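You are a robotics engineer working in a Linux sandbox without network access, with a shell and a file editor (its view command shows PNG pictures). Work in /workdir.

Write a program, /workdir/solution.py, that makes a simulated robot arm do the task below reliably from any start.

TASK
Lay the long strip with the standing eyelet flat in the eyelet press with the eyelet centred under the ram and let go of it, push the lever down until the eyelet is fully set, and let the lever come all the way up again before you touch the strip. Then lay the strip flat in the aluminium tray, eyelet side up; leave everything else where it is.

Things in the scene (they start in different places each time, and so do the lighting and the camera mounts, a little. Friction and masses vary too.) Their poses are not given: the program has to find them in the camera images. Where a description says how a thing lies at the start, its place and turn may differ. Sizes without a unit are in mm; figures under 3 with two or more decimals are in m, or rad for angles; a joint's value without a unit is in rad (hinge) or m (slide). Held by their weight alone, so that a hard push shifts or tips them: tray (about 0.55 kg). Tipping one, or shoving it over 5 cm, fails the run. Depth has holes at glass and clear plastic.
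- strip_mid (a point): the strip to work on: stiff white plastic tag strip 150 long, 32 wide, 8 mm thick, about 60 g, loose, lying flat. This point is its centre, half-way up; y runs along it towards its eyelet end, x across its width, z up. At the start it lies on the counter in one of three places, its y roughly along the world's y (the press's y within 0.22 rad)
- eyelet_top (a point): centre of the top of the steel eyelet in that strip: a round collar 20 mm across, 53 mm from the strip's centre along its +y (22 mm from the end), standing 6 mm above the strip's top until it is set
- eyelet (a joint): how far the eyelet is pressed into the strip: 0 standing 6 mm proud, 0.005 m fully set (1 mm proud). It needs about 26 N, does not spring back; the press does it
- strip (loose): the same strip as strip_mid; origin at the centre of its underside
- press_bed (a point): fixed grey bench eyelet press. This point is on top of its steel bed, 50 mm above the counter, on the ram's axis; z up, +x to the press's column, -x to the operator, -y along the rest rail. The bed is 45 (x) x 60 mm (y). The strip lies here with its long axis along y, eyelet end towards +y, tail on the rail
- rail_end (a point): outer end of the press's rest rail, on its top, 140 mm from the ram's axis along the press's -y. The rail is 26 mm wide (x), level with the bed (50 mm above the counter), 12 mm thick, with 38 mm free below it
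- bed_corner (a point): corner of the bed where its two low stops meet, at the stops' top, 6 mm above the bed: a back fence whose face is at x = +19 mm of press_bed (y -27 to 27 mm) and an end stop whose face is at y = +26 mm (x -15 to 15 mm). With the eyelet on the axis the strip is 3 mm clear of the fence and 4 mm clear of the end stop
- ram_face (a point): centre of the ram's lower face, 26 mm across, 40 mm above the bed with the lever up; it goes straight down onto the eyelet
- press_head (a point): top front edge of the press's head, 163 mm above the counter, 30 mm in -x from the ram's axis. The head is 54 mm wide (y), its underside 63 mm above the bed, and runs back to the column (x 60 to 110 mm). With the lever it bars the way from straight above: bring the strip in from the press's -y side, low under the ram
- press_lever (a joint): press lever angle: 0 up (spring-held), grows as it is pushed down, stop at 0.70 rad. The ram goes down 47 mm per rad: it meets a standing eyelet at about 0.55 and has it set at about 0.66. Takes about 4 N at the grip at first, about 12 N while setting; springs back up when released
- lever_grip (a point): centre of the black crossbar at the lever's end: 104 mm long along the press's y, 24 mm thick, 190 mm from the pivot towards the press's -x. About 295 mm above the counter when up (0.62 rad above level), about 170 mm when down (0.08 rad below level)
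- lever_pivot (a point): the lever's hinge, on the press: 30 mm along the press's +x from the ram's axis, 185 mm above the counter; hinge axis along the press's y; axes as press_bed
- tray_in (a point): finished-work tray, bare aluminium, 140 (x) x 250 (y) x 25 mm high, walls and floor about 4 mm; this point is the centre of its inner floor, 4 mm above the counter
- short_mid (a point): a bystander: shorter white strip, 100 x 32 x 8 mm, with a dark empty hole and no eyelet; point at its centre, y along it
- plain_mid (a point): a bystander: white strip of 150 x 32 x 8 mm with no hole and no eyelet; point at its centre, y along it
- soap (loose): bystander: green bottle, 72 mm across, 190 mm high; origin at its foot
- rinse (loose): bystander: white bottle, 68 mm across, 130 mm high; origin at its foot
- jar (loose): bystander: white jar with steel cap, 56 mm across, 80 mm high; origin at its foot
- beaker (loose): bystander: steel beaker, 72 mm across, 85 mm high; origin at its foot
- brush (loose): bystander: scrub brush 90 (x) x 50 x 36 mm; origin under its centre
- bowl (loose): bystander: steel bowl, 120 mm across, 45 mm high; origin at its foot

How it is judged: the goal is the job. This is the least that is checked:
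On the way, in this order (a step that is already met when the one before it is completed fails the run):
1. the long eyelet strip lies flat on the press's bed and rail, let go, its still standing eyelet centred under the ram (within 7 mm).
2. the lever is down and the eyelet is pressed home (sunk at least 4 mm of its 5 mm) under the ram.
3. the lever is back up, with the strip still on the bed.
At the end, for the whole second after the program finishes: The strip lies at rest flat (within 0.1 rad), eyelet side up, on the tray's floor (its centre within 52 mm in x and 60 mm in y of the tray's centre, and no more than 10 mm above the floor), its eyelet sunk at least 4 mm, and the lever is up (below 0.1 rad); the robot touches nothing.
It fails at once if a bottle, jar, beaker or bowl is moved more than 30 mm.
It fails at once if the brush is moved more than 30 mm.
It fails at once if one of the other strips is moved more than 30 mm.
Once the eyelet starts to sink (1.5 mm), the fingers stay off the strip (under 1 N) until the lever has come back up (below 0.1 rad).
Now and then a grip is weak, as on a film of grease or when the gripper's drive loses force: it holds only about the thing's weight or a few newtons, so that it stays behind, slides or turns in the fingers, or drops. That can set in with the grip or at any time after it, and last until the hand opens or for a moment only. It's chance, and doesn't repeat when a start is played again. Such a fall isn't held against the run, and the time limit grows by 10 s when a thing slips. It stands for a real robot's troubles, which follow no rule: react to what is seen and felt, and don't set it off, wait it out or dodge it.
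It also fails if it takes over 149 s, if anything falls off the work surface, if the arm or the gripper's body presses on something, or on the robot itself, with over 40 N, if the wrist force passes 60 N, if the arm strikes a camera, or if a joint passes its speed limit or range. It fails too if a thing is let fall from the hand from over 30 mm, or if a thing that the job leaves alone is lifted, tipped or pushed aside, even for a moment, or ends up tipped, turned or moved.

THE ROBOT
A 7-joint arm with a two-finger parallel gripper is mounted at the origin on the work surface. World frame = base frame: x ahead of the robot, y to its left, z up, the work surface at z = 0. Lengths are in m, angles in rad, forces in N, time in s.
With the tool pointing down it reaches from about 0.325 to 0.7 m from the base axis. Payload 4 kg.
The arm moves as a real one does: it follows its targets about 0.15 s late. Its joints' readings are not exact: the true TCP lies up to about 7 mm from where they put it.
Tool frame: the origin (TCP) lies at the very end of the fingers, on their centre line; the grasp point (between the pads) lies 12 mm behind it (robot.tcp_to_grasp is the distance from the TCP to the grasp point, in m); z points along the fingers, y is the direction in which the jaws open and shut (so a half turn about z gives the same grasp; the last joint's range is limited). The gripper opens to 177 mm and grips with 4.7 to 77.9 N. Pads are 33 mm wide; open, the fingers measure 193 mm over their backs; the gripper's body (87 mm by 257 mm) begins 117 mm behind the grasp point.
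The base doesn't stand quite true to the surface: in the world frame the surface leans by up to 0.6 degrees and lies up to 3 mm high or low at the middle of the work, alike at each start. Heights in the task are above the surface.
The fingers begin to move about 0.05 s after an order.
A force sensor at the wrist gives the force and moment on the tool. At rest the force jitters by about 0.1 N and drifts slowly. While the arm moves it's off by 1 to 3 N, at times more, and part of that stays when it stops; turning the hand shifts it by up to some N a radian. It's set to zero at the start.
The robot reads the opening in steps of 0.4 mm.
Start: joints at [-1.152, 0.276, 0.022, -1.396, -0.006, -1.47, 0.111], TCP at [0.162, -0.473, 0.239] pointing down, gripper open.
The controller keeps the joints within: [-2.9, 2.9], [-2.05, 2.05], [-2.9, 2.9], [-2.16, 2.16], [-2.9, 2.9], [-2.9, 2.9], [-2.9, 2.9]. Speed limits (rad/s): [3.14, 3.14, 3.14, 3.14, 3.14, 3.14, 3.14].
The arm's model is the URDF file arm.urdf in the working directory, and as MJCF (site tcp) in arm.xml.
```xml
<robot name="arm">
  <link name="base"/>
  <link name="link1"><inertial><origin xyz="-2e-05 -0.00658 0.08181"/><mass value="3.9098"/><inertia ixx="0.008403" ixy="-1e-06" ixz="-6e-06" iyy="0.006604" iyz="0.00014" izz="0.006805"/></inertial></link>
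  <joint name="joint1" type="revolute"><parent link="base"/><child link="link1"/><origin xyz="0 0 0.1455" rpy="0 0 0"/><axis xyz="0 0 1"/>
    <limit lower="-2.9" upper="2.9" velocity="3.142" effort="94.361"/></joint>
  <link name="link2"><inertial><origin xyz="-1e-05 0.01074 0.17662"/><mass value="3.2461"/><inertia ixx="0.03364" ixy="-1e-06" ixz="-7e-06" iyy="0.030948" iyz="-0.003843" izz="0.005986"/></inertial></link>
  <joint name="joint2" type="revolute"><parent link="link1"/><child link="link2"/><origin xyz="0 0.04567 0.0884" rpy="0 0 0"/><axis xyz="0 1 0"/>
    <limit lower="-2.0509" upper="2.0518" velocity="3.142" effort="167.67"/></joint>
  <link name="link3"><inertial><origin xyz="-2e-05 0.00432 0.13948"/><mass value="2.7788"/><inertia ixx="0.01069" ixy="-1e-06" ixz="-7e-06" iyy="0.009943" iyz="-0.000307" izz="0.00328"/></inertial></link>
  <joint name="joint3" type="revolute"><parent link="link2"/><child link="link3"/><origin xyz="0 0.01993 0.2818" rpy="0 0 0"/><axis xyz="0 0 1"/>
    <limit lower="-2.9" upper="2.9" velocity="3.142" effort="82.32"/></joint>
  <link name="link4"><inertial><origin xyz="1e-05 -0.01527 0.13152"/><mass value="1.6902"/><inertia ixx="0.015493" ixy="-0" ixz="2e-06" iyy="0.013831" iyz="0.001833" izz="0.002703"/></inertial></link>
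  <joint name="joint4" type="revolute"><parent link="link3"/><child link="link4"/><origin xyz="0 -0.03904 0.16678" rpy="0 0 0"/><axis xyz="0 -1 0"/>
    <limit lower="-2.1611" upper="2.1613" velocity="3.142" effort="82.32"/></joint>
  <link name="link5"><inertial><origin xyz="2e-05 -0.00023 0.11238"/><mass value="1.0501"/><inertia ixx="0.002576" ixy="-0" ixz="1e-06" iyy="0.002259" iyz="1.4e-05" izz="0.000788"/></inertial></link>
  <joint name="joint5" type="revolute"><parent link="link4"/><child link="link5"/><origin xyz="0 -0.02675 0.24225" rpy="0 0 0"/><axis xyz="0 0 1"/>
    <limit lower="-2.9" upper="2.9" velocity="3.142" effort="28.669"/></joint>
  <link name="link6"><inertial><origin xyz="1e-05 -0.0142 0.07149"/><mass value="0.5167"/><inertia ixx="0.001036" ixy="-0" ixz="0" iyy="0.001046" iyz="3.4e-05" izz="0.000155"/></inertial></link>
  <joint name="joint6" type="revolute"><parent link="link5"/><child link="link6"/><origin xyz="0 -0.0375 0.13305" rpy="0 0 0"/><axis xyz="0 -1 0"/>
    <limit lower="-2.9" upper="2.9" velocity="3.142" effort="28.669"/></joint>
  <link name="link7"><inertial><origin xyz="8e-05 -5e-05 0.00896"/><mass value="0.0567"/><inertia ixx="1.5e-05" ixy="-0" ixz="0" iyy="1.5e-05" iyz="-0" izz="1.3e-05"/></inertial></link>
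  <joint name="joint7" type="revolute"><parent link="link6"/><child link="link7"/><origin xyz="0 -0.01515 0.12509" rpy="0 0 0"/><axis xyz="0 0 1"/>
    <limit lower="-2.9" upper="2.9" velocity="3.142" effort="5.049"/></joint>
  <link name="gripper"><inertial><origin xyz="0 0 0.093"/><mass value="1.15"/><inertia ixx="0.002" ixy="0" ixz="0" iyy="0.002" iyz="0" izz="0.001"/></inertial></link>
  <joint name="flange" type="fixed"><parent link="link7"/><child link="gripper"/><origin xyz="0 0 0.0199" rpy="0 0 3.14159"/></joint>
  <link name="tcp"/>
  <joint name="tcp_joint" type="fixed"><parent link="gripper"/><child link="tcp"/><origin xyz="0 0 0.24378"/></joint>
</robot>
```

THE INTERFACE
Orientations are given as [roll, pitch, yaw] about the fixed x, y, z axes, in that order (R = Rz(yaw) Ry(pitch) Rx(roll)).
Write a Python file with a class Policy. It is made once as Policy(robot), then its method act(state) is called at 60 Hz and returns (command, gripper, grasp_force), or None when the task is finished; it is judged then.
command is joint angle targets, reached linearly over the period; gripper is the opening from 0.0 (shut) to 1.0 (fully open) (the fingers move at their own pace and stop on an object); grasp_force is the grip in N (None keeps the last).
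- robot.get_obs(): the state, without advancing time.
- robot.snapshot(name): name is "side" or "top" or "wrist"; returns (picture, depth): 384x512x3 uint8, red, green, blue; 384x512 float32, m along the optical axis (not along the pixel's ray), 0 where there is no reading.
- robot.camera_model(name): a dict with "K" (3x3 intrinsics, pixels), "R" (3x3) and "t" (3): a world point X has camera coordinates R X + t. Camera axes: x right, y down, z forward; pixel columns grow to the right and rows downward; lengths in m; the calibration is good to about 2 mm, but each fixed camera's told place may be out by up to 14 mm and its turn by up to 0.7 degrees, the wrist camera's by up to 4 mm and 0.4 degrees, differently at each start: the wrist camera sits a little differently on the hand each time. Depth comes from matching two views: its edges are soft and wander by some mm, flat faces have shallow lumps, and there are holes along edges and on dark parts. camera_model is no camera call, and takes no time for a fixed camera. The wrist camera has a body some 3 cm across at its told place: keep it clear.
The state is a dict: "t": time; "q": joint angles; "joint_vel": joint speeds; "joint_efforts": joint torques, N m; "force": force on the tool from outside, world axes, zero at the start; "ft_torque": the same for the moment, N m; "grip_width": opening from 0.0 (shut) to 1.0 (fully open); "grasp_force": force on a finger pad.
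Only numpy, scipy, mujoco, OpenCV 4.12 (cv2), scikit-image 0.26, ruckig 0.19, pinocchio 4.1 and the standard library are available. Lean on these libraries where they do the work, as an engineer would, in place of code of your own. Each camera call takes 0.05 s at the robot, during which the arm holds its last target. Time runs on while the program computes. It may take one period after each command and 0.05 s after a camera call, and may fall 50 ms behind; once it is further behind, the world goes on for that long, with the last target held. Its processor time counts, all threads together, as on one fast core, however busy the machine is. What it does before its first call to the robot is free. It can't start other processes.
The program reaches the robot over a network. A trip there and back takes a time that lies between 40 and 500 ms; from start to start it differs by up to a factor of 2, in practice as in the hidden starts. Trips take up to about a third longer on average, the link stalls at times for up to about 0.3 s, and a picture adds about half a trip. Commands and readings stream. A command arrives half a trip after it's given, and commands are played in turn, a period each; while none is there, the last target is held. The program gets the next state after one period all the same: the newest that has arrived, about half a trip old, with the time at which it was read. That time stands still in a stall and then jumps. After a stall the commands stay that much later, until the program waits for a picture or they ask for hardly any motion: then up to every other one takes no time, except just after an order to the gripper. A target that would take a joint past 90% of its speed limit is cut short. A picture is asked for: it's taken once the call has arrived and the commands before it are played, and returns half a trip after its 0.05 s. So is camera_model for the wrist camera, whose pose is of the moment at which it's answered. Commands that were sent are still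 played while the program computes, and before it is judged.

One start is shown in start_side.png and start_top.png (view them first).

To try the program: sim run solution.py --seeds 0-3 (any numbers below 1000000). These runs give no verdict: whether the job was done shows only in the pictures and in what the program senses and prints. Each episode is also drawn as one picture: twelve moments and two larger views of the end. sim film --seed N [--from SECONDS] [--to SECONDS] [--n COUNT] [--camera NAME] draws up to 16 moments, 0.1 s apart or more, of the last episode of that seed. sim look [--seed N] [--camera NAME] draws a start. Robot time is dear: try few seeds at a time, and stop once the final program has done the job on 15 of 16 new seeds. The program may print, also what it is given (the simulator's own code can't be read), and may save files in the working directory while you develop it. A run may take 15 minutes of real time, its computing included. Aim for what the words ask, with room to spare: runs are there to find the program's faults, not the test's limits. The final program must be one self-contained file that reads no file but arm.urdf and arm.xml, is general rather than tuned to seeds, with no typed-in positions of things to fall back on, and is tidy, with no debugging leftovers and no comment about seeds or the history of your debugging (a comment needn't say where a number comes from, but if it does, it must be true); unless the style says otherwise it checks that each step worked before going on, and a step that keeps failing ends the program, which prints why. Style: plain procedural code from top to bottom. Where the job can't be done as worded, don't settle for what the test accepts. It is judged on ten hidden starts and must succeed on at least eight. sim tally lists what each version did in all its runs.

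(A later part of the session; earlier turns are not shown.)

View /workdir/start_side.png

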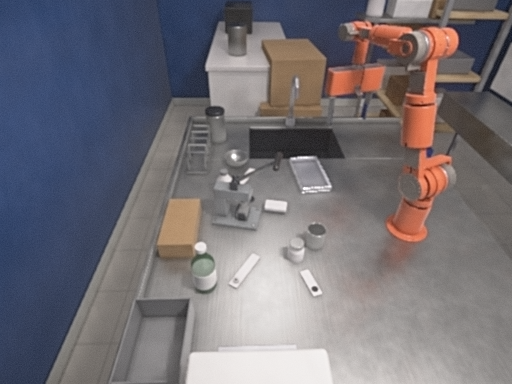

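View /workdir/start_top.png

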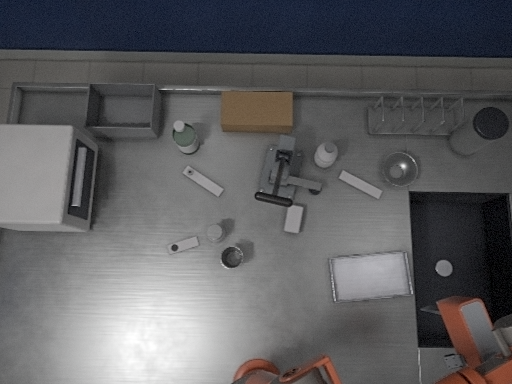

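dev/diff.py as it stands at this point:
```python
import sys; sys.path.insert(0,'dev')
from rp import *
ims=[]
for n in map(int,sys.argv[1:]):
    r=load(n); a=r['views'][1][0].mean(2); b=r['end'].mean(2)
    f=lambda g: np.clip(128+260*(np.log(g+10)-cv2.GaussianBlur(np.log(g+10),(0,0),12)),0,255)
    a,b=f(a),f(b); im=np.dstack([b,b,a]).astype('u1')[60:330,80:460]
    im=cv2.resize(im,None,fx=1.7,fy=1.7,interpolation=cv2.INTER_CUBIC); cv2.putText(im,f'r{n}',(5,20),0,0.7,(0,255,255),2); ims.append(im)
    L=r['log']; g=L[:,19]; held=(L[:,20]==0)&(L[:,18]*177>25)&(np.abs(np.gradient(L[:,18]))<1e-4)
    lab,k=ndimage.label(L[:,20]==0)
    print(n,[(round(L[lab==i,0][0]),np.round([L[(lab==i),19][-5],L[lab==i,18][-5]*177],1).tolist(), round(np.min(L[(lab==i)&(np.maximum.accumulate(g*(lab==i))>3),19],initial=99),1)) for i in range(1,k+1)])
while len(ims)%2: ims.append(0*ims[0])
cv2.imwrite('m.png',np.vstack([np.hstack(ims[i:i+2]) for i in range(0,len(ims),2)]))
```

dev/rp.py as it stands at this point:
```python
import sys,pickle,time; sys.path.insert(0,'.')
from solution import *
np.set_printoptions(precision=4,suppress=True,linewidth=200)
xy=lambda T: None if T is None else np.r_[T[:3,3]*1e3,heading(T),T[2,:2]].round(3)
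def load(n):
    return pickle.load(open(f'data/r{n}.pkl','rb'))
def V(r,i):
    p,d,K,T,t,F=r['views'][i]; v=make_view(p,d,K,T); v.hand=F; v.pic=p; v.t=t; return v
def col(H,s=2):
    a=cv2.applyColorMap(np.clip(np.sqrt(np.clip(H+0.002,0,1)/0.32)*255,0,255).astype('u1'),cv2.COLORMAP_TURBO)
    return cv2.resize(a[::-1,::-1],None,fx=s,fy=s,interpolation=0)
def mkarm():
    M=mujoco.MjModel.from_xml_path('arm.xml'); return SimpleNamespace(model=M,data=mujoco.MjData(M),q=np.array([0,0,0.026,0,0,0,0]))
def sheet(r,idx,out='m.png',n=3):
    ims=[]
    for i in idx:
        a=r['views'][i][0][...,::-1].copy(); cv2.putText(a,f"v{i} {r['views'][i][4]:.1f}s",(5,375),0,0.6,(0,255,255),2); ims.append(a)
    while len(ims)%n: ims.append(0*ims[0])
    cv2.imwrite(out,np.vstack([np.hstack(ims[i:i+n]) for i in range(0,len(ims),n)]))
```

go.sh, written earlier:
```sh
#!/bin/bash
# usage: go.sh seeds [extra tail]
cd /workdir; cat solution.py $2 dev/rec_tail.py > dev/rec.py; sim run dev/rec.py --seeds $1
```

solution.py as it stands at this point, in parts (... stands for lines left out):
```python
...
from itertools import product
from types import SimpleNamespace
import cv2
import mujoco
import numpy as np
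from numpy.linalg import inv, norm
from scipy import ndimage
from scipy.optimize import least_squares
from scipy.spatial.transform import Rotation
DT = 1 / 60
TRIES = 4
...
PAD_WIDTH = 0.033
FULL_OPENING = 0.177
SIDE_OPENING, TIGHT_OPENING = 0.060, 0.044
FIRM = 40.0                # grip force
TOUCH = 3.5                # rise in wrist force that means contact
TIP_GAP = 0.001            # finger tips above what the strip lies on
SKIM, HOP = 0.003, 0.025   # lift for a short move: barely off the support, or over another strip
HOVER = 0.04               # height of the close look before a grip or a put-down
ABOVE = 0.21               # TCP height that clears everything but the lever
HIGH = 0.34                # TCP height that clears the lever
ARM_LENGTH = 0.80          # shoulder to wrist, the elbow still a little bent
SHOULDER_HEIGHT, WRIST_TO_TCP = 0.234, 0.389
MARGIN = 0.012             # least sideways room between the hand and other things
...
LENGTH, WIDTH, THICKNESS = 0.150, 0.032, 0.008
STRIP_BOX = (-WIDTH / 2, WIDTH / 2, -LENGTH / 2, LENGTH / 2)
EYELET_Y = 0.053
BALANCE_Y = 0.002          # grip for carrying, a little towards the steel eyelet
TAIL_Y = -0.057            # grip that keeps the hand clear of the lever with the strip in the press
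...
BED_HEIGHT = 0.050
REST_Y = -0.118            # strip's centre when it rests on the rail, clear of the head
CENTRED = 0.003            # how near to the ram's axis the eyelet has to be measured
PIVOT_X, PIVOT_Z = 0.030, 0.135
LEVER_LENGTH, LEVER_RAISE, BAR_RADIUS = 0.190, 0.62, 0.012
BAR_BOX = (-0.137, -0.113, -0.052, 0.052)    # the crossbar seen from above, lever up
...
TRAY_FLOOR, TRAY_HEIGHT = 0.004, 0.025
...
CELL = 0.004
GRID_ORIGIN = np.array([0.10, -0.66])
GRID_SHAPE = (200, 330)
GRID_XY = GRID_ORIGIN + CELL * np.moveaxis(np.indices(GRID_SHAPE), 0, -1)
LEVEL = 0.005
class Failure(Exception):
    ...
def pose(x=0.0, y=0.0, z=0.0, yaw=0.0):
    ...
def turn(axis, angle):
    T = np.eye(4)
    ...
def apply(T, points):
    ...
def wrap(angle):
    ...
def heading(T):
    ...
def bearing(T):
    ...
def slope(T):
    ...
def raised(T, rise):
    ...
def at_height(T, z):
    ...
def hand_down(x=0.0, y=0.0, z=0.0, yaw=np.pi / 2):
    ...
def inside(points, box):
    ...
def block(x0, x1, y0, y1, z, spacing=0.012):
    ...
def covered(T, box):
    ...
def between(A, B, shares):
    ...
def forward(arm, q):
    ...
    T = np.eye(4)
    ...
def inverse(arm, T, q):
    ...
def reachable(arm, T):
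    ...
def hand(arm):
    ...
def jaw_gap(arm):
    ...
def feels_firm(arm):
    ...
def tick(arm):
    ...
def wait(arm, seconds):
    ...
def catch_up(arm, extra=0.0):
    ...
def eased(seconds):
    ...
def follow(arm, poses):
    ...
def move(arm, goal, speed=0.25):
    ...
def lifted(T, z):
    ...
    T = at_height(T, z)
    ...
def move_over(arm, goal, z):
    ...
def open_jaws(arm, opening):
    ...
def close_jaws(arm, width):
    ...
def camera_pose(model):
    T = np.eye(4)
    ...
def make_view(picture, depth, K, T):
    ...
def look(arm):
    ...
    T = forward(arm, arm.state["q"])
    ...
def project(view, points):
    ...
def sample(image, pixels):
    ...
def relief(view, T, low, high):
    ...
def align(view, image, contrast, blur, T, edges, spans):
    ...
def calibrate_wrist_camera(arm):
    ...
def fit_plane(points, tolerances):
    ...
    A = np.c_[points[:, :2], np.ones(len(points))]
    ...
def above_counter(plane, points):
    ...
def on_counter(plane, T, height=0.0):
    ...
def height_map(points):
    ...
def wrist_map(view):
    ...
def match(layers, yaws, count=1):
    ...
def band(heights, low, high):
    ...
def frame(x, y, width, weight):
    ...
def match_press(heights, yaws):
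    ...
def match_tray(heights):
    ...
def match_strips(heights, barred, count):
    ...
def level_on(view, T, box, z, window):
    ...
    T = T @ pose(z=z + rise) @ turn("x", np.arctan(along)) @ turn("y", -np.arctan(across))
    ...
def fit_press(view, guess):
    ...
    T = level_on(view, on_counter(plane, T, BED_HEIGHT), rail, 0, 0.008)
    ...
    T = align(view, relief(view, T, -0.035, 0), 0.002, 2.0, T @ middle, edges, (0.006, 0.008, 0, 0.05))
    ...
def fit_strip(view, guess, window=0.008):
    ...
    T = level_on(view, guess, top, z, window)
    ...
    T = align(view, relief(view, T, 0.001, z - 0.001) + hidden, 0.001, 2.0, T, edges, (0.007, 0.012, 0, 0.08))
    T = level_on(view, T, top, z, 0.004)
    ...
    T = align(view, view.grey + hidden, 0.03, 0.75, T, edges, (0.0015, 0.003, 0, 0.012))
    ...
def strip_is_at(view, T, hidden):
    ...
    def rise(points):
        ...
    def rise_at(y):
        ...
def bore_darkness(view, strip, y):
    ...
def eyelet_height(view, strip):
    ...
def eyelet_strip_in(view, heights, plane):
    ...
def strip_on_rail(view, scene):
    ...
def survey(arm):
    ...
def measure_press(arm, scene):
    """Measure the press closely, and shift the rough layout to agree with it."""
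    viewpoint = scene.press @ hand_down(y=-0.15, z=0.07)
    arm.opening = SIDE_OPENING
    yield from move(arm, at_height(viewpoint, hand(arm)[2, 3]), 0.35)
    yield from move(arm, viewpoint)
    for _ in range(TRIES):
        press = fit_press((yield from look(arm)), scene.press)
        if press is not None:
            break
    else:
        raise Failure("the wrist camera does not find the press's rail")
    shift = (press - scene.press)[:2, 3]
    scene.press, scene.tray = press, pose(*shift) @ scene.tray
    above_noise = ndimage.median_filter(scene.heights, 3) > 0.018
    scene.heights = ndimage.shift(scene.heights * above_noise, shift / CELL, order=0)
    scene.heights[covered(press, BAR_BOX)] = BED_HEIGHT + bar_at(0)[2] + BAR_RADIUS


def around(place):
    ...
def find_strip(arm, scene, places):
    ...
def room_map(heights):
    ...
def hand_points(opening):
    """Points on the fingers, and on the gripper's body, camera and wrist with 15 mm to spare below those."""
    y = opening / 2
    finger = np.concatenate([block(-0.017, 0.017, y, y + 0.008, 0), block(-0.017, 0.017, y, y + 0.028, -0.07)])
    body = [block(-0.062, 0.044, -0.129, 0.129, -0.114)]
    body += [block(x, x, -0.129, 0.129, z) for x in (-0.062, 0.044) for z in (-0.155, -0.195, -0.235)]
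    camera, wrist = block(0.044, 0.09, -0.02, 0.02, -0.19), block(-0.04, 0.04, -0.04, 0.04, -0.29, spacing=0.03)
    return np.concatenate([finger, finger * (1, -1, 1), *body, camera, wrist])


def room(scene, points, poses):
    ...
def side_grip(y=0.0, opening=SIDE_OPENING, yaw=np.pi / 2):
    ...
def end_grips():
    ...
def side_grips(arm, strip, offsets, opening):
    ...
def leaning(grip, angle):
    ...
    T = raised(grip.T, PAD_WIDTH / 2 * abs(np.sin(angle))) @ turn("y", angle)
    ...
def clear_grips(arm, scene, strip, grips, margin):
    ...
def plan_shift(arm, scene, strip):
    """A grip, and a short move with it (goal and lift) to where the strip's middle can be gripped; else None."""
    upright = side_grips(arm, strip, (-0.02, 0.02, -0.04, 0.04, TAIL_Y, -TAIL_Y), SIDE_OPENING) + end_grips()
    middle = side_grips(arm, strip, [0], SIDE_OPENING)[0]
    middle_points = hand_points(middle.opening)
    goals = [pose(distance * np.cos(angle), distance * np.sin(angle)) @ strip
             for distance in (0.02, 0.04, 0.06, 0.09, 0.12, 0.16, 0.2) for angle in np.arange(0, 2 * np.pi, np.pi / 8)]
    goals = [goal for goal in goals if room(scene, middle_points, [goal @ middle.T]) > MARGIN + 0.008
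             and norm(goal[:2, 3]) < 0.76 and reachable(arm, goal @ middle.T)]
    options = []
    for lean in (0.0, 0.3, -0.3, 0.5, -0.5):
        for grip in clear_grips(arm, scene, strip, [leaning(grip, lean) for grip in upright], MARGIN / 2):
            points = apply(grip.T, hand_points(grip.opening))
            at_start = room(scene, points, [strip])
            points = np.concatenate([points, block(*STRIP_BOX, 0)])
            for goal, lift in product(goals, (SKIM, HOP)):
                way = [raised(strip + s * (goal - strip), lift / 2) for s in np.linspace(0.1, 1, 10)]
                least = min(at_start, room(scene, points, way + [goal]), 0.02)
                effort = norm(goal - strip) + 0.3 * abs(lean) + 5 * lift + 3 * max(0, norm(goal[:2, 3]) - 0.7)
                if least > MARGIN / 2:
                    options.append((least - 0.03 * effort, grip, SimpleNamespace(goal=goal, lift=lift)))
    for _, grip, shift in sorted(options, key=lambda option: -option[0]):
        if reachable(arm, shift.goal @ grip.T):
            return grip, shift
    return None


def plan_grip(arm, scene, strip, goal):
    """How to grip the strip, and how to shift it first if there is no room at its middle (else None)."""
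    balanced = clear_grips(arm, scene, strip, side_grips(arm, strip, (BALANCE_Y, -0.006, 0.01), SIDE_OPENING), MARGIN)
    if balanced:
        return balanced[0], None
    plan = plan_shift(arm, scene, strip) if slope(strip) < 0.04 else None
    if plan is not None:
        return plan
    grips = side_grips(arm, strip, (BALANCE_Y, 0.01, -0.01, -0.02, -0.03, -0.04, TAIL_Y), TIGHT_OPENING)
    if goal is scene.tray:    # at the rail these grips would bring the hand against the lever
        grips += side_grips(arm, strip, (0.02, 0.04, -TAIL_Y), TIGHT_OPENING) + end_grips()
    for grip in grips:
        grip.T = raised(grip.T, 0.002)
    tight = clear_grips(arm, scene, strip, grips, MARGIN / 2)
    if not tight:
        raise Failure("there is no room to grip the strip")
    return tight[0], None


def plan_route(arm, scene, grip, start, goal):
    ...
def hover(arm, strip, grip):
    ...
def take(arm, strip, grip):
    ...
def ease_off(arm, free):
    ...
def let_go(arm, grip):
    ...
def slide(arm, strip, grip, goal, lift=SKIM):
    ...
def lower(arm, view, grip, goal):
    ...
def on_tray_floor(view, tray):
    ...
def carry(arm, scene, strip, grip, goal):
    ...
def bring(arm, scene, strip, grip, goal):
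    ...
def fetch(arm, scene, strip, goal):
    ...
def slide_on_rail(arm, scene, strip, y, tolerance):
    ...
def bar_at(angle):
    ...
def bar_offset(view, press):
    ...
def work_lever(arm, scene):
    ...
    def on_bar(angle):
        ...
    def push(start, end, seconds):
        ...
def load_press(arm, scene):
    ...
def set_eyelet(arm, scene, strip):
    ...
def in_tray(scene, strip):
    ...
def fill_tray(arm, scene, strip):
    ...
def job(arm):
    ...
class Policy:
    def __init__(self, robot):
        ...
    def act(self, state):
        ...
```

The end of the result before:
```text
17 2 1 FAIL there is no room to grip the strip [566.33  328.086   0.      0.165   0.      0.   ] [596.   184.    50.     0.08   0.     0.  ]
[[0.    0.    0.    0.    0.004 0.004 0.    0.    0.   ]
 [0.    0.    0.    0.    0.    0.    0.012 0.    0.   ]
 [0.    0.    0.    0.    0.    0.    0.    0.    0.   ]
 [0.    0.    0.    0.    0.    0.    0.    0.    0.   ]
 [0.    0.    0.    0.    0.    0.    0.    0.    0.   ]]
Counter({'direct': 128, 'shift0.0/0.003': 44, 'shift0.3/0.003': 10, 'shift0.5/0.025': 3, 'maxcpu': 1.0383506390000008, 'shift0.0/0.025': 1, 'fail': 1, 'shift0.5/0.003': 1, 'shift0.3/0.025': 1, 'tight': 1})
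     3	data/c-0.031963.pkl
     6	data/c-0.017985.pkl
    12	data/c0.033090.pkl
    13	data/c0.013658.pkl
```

```bash
cd /workdir; python - <<'E'
import subprocess,pickle,cv2,numpy as np
F={f:pickle.load(open(f'data/{f}.pkl','rb'))['top'][0].astype(float) for f in ('c0.013658','c0.033090','c-0.017985','c-0.031963')}
for s in list(range(300,316)):
    p=subprocess.run(['sim','look','--seed',str(s),'--camera','top'],capture_output=True,text=True).stdout.split()[-1]
    im=cv2.imread(p)[...,::-1]
    for f,a in F.items():
        if np.abs(a-im).mean()<5: print(s,f)
E
```

```text
302 c-0.031963
304 c-0.017985
311 c0.033090
314 c0.013658
```

```bash
cd /workdir; for s in 314 311 302 304; do dev/go.sh $s; done; python dev/diff.py 18 19 20 21 | sed 's/np.float64//g'
```

View /workdir/m.png

```text
seed 314: ran (111.02 s, 2.44 s of it while the program computed)
  peaks (forces smoothed over 0.04 s; joint_speed as a share of its limit): {'wrist_N': 22.07, 'joint_speed': 0.55}
  printed:
    [6.3-11.8] v3 find_strip [639.024 216.465   4.189   0.135  -0.     -0.001] 
    shift (array([0., 0.]), 0.15, np.float64(0.3), array([-0.0344, -0.0831]), 0.003) 0.1
    [24.8-30.6] v5 find_strip [605.034 131.683   4.462   0.128   0.      0.   ] 
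    route 4 0.2 0.08
    poor grip: 32 mm, 3 N
    [34.8-51.1] v7 carry [ 571.687 -171.708   54.242    0.026   -0.      -0.003] 
    [51.1-61.1] v9 slide_on_rail [ 569.8   -106.647   54.31     0.026   -0.      -0.001] [ -0.163 -52.912   0.283  -0.001   0.      0.002]
    the eyelet lies 0.2 mm from the ram's axis
    [61.1-78.5] v11 work_lever None 
    [81.2-91.6] v13 slide_on_rail [ 571.568 -171.563   54.557    0.024    0.       0.001] [  -0.115 -117.853    0.316   -0.003    0.       0.005]
    the eyelet stands 1.0 mm proud
    route 3 0.096 0.01
    [93.5-104.4] v15 carry [ 352.56  -237.751    4.      -0.04     0.       0.   ] 
    [104.4-108.6] v16 find_strip [ 351.044 -237.702    9.558   -0.044   -0.       0.003] 
    done: the strip lies in the tray with its eyelet set
    saved 18
seed 314 drawn, picture: /workdir/pics/film_64_314.png
1 run
seed 311: ran (107.32 s, 2.46 s of it while the program computed)
  peaks (forces smoothed over 0.04 s; joint_speed as a share of its limit): {'wrist_N': 18.1, 'joint_speed': 0.56}
  printed:
    [6.5-11.7] v3 find_strip [596.268 294.82    2.519   0.706  -0.      0.003] 
    shift (array([0., 0.]), 0.15, np.float64(0.3), array([-0.0636,  0.0636]), 0.003) 0.06
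    [23.8-28.8] v5 find_strip [532.293 358.015   2.821   0.701  -0.      0.009] 
    route 4 0.199 0.08
    [33.3-47.5] v7 carry [662.913 -38.336  53.168   0.067   0.     -0.001] 
    [47.5-57.1] v9 slide_on_rail [658.864  26.809  53.504   0.067   0.      0.   ] [  0.309 -52.73    0.388   0.     -0.      0.001]
    the eyelet lies 0.4 mm from the ram's axis
    [57.1-74.6] v11 work_lever None 
    [77.2-87.7] v13 slide_on_rail [663.012 -37.355  53.658   0.064   0.      0.004] [   0.164 -117.028    0.491   -0.003   -0.       0.004]
    the eyelet stands 1.0 mm proud
    route 2 0.095 0.0
    [89.5-100.6] v15 carry [ 371.035 -332.6      4.      -0.08     0.       0.   ] 
    [100.6-104.8] v16 find_strip [ 368.421 -331.931    8.377   -0.076   -0.       0.009] 
    done: the strip lies in the tray with its eyelet set
    saved 19
seed 311 drawn, picture: /workdir/pics/film_65_311.png
1 run
seed 302: ran (108.56 s, 2.56 s of it while the program computed)
  peaks (forces smoothed over 0.04 s; joint_speed as a share of its limit): {'wrist_N': 18.59, 'joint_speed': 0.56}
  printed:
    [6.3-11.6] v3 find_strip [516.805 306.041   3.89    0.298  -0.      0.004] 
    shift (array([0., 0.]), 0.15, np.float64(0.3), array([-0.0283,  0.0283]), 0.003) 0.26
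    [23.1-28.5] v5 find_strip [490.094 332.369   4.132   0.292  -0.      0.003] 
    route 4 0.199 0.07
    [32.8-46.8] v7 carry [617.976  13.782  53.402   0.013  -0.     -0.004] 
    [46.8-56.7] v9 slide_on_rail [617.181  79.683  53.634   0.01    0.     -0.004] [  0.086 -52.096   0.519  -0.003   0.     -0.   ]
    the eyelet lies 0.9 mm from the ram's axis
    [56.7-74.3] v11 work_lever None 
    poor grip: 32 mm, 3 N
    [77.1-89.2] v13 slide_on_rail [618.118  12.853  53.764   0.007   0.     -0.001] [   0.129 -118.932    0.359   -0.007    0.       0.003]
    the eyelet stands 0.8 mm proud
    route 2 0.095 0.0
    [91.0-101.9] v15 carry [ 524.398 -248.229    4.       0.08     0.       0.   ] 
    [101.9-106.1] v16 find_strip [ 523.547 -248.71     8.749    0.081   -0.       0.004] 
    done: the strip lies in the tray with its eyelet set
    saved 20
seed 302 drawn, picture: /workdir/pics/film_66_302.png
1 run
seed 304: ran (14.72 s, 1.1 s of it while the program computed)
  peaks (forces smoothed over 0.04 s; joint_speed as a share of its limit): {'wrist_N': 2.72, 'joint_speed': 0.42}
  printed:
    [6.6-12.1] v3 find_strip [438.07  158.441   5.39   -0.599  -0.     -0.003] 
    shift None 0.03
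    stopped: there is no room to grip the strip
    saved 21
seed 304 drawn, picture: /workdir/pics/film_67_304.png
1 run
18 [(19, [40.0, 148.5], (23.2)), (36, [3.2, 32.1], (3.0)), (38, [40.0, 31.7], (40.0)), (54, [40.0, 31.7], (40.0)), (85, [40.0, 31.7], (40.0)), (95, [40.0, 31.3], (40.0))]
19 [(18, [40.0, 148.5], (40.0)), (35, [40.0, 31.7], (40.0)), (51, [40.0, 31.7], (40.0)), (81, [40.0, 31.7], (40.0)), (91, [40.0, 31.7], (40.0))]
20 [(18, [40.0, 148.5], (25.4)), (34, [40.0, 31.7], (40.0)), (50, [40.0, 31.7], (40.0)), (81, [3.2, 32.1], (2.7)), (82, [40.0, 31.7], (40.0)), (93, [40.0, 31.7], (40.0))]
21 []
```

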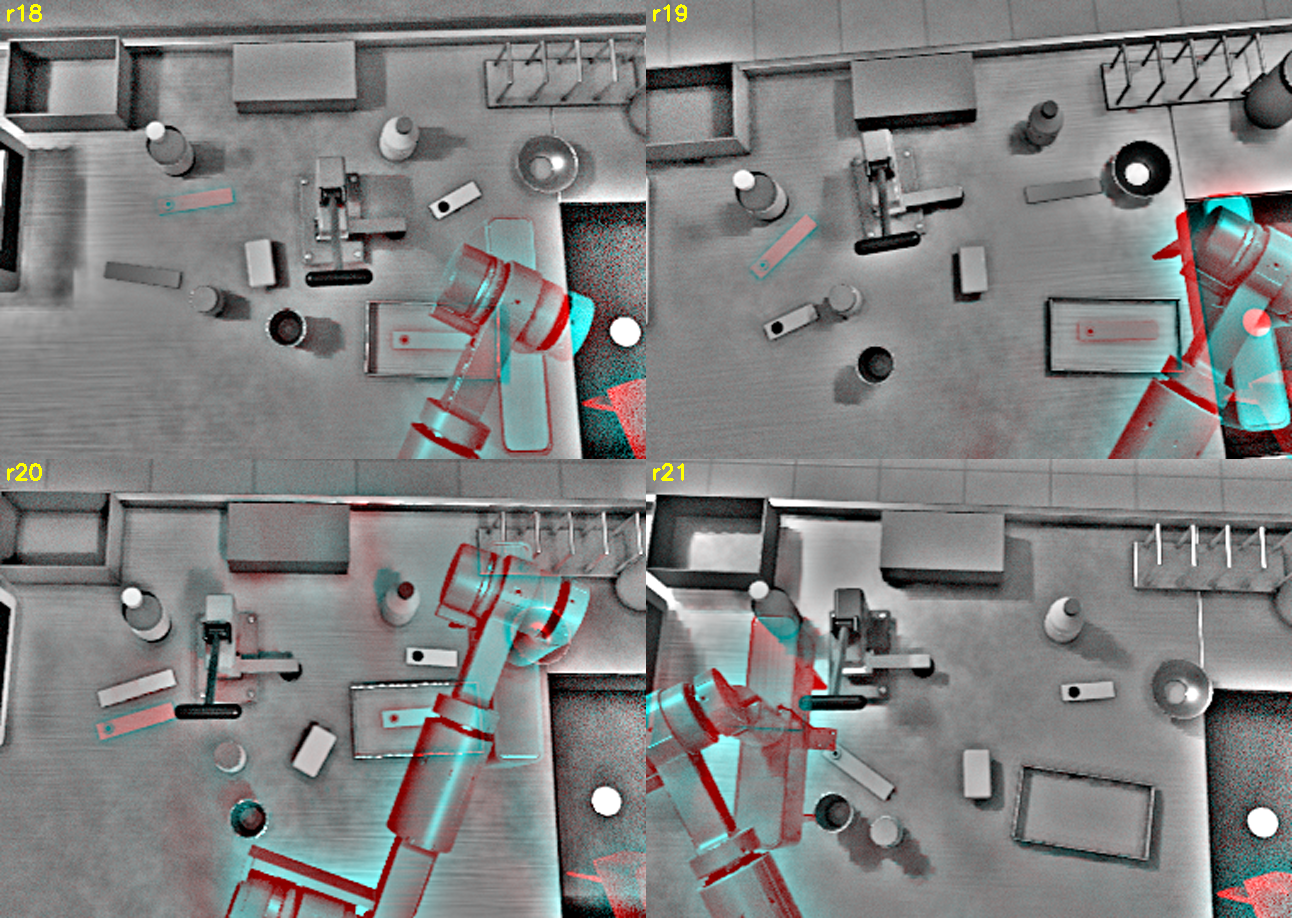

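```bash
cd /workdir; cat > dev/t15.py <<'E'
import sys; sys.path.insert(0,'dev')
from rp import *
r=load(21); sc=r['scene']; arm=mkarm(); v=V(r,3); H,pl=wrist_map(v); S=eyelet_strip_in(v,H,pl); print(xy(sc.press))
ft=(H==0)|(sc.heights>0.06); H0=H.copy(); H[covered(S,(-0.023, 0.023, -0.082, 0.082))]=0; H=np.maximum(H,sc.heights*ft); sc.room=room_map(H)
for o in (.06,.044):
  up=side_grips(arm,S,(-.065,-.057,-.04,-.02,0,.02,.04,.057),o)+end_grips(); print(np.array([[room(sc,hand_points(g.opening),[S@leaning(g,l).T]) for g in up] for l in (-.5,-.3,-.15,0,.15,.3,.5)]).round(3))
H2=H.copy(); H2[covered(S,STRIP_BOX)]=0.05; a=col(H2,6)
for p in apply(S@side_grip(TAIL_Y).T,hand_points(.06)): cv2.circle(a,(int((329.5-(p[1]+.66)/CELL)*6),int((199.5-(p[0]-.1)/CELL)*6)),1,(255,255,255),-1)
cv2.imwrite('m.png',np.hstack([a[250:1018,400:1200],cv2.resize(v.pic[:,64:448,::-1],(768,768))]))
E
python dev/t15.py
```

View /workdir/m.png

```text
[638.422 167.876  53.197   0.049  -0.     -0.005]
[[0.    0.    0.    0.    0.    0.    0.    0.    0.    0.   ]
 [0.    0.    0.    0.    0.    0.    0.    0.    0.    0.   ]
 [0.    0.    0.    0.    0.    0.    0.    0.    0.    0.   ]
 [0.004 0.    0.    0.    0.    0.    0.    0.    0.    0.   ]
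 [0.    0.006 0.    0.    0.    0.    0.    0.    0.    0.   ]
 [0.    0.    0.    0.    0.    0.    0.    0.    0.    0.   ]
 [0.    0.    0.004 0.    0.    0.    0.    0.    0.    0.   ]]
[[0.    0.    0.    0.    0.    0.    0.    0.    0.    0.   ]
 [0.    0.    0.    0.    0.    0.    0.    0.    0.    0.   ]
 [0.    0.    0.    0.    0.    0.    0.    0.    0.    0.   ]
 [0.004 0.006 0.    0.    0.    0.    0.    0.    0.    0.   ]
 [0.    0.006 0.    0.    0.    0.    0.    0.    0.    0.   ]
 [0.    0.    0.004 0.    0.    0.    0.    0.    0.    0.   ]
 [0.    0.    0.004 0.    0.    0.    0.    0.    0.    0.   ]]
```

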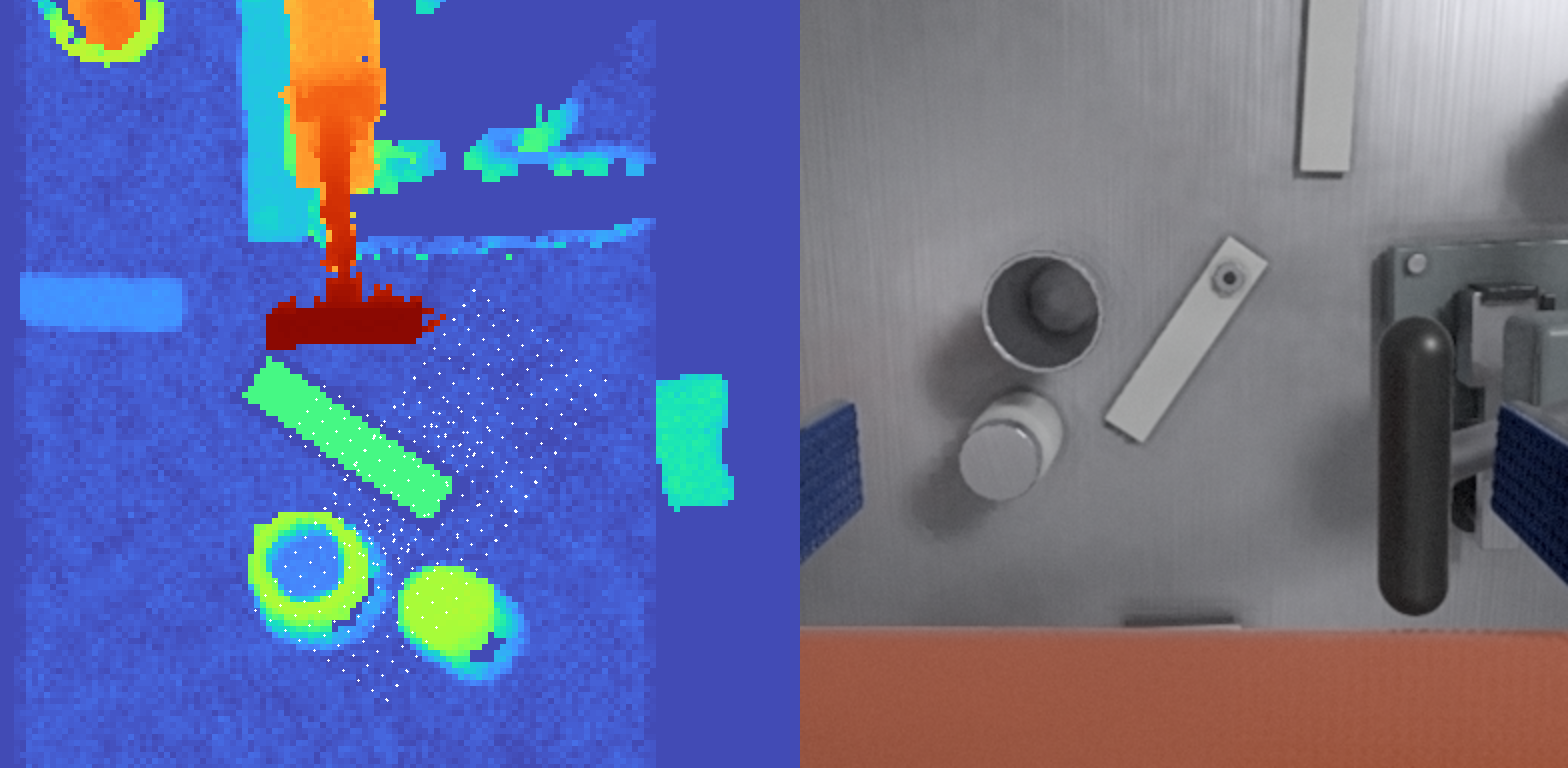

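```bash
cd /workdir; python - <<'E'
s=open('solution.py').read()
def rep(a,b,n=1):
    global s
    assert s.count(a)==n,(s.count(a),a)
    s=s.replace(a,b)
rep('''    body = [block(-0.062, 0.044, -0.129, 0.129, -0.114)]
    body += [block(x, x, -0.129, 0.129, z) for x in (-0.062, 0.044) for z in (-0.155, -0.195, -0.235)]
    camera, wrist = block(0.044, 0.09,''','''    body = [block(-0.062, 0.028, -0.129, 0.129, -0.114)]
    body += [block(x, x, -0.129, 0.129, z) for x in (-0.062, 0.028) for z in (-0.155, -0.195, -0.235)]
    camera, wrist = block(0.028, 0.09,''')
rep('''    scene.heights[covered(press, BAR_BOX)] =''','''    scene.heights[covered(press, (-0.17, -0.09, -0.09, 0.09)) & (scene.heights > 0.2)] = 0    # the smeared crossbar
    scene.heights[covered(press, BAR_BOX)] =''')
rep("-0.17, -0.09, -0.09, 0.09","-0.17, -0.11, -0.09, 0.09")
open('solution.py','w').write(s)
E
python dev/t14.py | tail -1; dev/go.sh 304;  python dev/diff.py 22 | sed 's/np.float64//g'; python - <<'E'
import sys; sys.path.insert(0,'/workdir/dev')
from rp import *
L=load(22)['log']; f=norm(L[:,15:18]-ndimage.median_filter(L[:,15:18],(301,1)),axis=1); print([(int(t),round(f[(L[:,0]>=t)&(L[:,0]<t+4)].max(),1)) for t in range(4,int(L[-1,0])-4,4)].__repr__().replace('np.float64',''))
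E
```

View /workdir/m.png

```text
Counter({'direct': 132, 'shift0.0/0.003': 44, 'shift0.3/0.003': 8, 'shift0.3/0.025': 2, 'fail': 1, 'shift0.5/0.003': 1, 'shift0.5/0.025': 1, 'tight': 1, 'maxcpu': 0.8787892700000004})
seed 304: ran (15.01 s, 1.29 s of it while the program computed)
  peaks (forces smoothed over 0.04 s; joint_speed as a share of its limit): {'wrist_N': 3.53, 'joint_speed': 0.4}
  printed:
    [6.9-12.4] v3 find_strip [438.076 158.347   5.203  -0.597   0.      0.001] 
    shift None 0.03
    stopped: there is no room to grip the strip
    saved 22
seed 304 drawn, picture: /workdir/pics/film_68_304.png
1 run
22 []
[(4, (5.3))]
```

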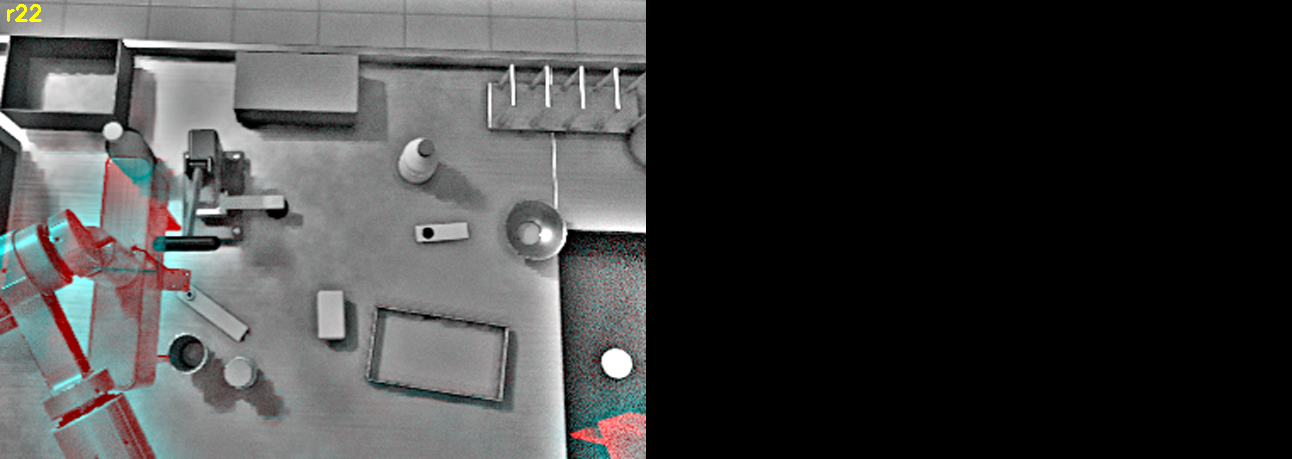

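```bash
cd /workdir; sed -i 's/load(21)/load(22)/' dev/t15.py; cat >> dev/t15.py <<'E'
pts=hand_points(.06); G=S@side_grip(TAIL_Y).T
d=np.array([room(sc,p[None],[G]) for p in pts])
for i in np.argsort(d)[:8]: print(pts[i],d[i],apply(G,pts[i]))
E
python dev/t15.py
```

```text
[638.382 168.091  53.18    0.05   -0.     -0.005]
[[0.    0.    0.    0.    0.    0.    0.    0.    0.    0.   ]
 [0.    0.    0.    0.    0.    0.    0.    0.    0.    0.   ]
 [0.    0.    0.    0.    0.    0.    0.    0.    0.    0.   ]
 [0.    0.    0.    0.    0.    0.    0.    0.    0.    0.   ]
 [0.    0.004 0.    0.    0.    0.    0.    0.    0.004 0.   ]
 [0.    0.    0.    0.    0.    0.    0.    0.    0.    0.   ]
 [0.    0.    0.    0.    0.    0.    0.    0.    0.    0.   ]]
[[0.    0.    0.    0.    0.    0.    0.    0.    0.    0.   ]
 [0.    0.    0.    0.    0.    0.    0.    0.    0.    0.   ]
 [0.004 0.    0.    0.    0.    0.    0.    0.    0.    0.   ]
 [0.004 0.006 0.    0.    0.    0.    0.    0.    0.    0.   ]
 [0.    0.006 0.    0.004 0.    0.    0.    0.    0.004 0.   ]
 [0.    0.    0.008 0.    0.    0.    0.    0.    0.    0.   ]
 [0.    0.    0.004 0.    0.    0.    0.    0.    0.    0.   ]]
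[ 0.017 -0.058 -0.07 ] 0.0 [0.3676 0.1578 0.0762]
[ 0.0057 -0.058  -0.07  ] 0.004 [0.3612 0.1485 0.0761]
[ 0.017  -0.0487 -0.07  ] 0.0056000003 [0.3753 0.1526 0.0762]
[-0.0057 -0.058  -0.07  ] 0.008 [0.3548 0.1391 0.0761]
[ 0.0057 -0.0487 -0.07  ] 0.008 [0.3689 0.1432 0.0761]
[ 0.017 -0.038  0.   ] 0.008 [0.3842 0.1467 0.0062]
[ 0.0057 -0.038   0.    ] 0.0087876 [0.3778 0.1373 0.0061]
[-0.0057 -0.038   0.    ] 0.0127876 [0.3714 0.1279 0.0061]
```

```bash
cd /workdir; python - <<'E'
s=open('solution.py').read()
def rep(a,b,n=1):
    global s
    assert s.count(a)==n,(s.count(a),a)
    s=s.replace(a,b)
rep('''    finger = np.concatenate([block(-0.017, 0.017, y, y + 0.008, 0), block(-0.017, 0.017, y, y + 0.028, -0.07)])
''','''    finger = np.concatenate([block(-0.017, 0.017, y, y + thickness, z)
                             for z, thickness in ((0, 0.008), (-0.055, 0.012), (-0.07, 0.018), (-0.09, 0.028))])
''')
rep("TAIL_Y, -TAIL_Y), SIDE_OPENING) + end_grips()","TAIL_Y, -TAIL_Y), TIGHT_OPENING) + end_grips()")
open('solution.py','w').write(s)
E
cat >> dev/t15.py <<'E'
rest=sc.press@pose(y=REST_Y); g,sh=plan_grip(arm,sc,S,rest); print(g.T[:3,3],slope(g.T),g.opening,room(sc,hand_points(g.opening),[S@g.T]),sh and (xy(sh.goal),sh.lift))
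E
python dev/t15.py | sed -n '9,15p;$p'; python dev/t14.py | tail -1
```

```text
[[0.    0.    0.    0.    0.    0.    0.    0.    0.    0.   ]
 [0.    0.    0.    0.    0.    0.    0.    0.    0.    0.   ]
 [0.004 0.    0.    0.    0.    0.    0.    0.    0.    0.   ]
 [0.013 0.013 0.009 0.    0.    0.    0.    0.    0.    0.   ]
 [0.004 0.009 0.014 0.009 0.    0.    0.    0.    0.004 0.   ]
 [0.    0.004 0.014 0.009 0.008 0.    0.    0.    0.    0.   ]
 [0.    0.    0.    0.    0.    0.    0.    0.    0.    0.   ]]
[ 0.    -0.04   0.003] 0.0 0.044 0.0087876 None
Counter({'direct': 132, 'shift0.0/0.003': 46, 'shift0.3/0.003': 6, 'shift0.5/0.025': 2, 'fail': 1, 'shift0.5/0.003': 1, 'shift0.3/0.025': 1, 'tight': 1, 'maxcpu': 0.9983003129999979})
```

```bash
cd /workdir; python - <<'E'
s=open('solution.py').read()
def rep(a,b,n=1):
    global s
    assert s.count(a)==n,(s.count(a),a)
    s=s.replace(a,b)
rep("tight = clear_grips(arm, scene, strip, grips, MARGIN / 2)","tight = clear_grips(arm, scene, strip, grips, MARGIN) or clear_grips(arm, scene, strip, grips, MARGIN / 2)")
open('solution.py','w').write(s)
E
dev/go.sh 304;  python dev/diff.py 23 | sed 's/np.float64//g'; sim film --seed 304 --from 14 --to 29 --n 12 --camera wrist
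```

View /workdir/m.png

```text
seed 304: ran (102.44 s, 1.87 s of it while the program computed)
  peaks (forces smoothed over 0.04 s; joint_speed as a share of its limit): {'wrist_N': 17.05, 'joint_speed': 0.56}
  printed:
    [6.9-12.4] v3 find_strip [438.043 158.346   5.275  -0.6     0.     -0.001] 
    shift None 0.06
    route 3 0.097 0.01
    the grip has weakened; setting the strip back
    [16.9-28.5] v5 carry [436.853 160.023   4.406  -0.596   0.     -0.004] 
    route 3 0.097 0.01
    [30.1-42.2] v7 carry [644.132  50.083  53.712   0.047   0.     -0.005] 
    [42.2-52.3] v9 slide_on_rail [641.313 114.258  54.067   0.047   0.     -0.005] [  0.215 -53.767   0.696  -0.001  -0.      0.   ]
    the eyelet lies 0.8 mm from the ram's axis
    [52.3-69.9] v11 work_lever None 
    [72.6-83.6] v13 slide_on_rail [644.417  50.772  54.246   0.045   0.     -0.001] [   0.317 -117.328    0.538   -0.002   -0.       0.004]
    the eyelet stands 1.0 mm proud
    route 2 0.095 0.0
    lost hold of the strip
    [85.5-95.2] v15 carry [ 379.363 -269.807   59.01     1.45     0.001    0.001] 
    [95.2-99.7] v16 find_strip [ 381.744 -271.624   10.175   -0.22    -0.       0.001] 
    done: the strip lies in the tray with its eyelet set
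    saved 23
seed 304 drawn, picture: /workdir/pics/film_69_304.png
1 run
23 [(19, [40.0, 31.0], (7.2)), (32, [40.0, 31.0], (40.0)), (45, [40.0, 31.7], (40.0)), (76, [40.0, 31.3], (40.0)), (87, [0.0, 0.4], (0.0))]
picture: /workdir/pics/part_6_304.png
```

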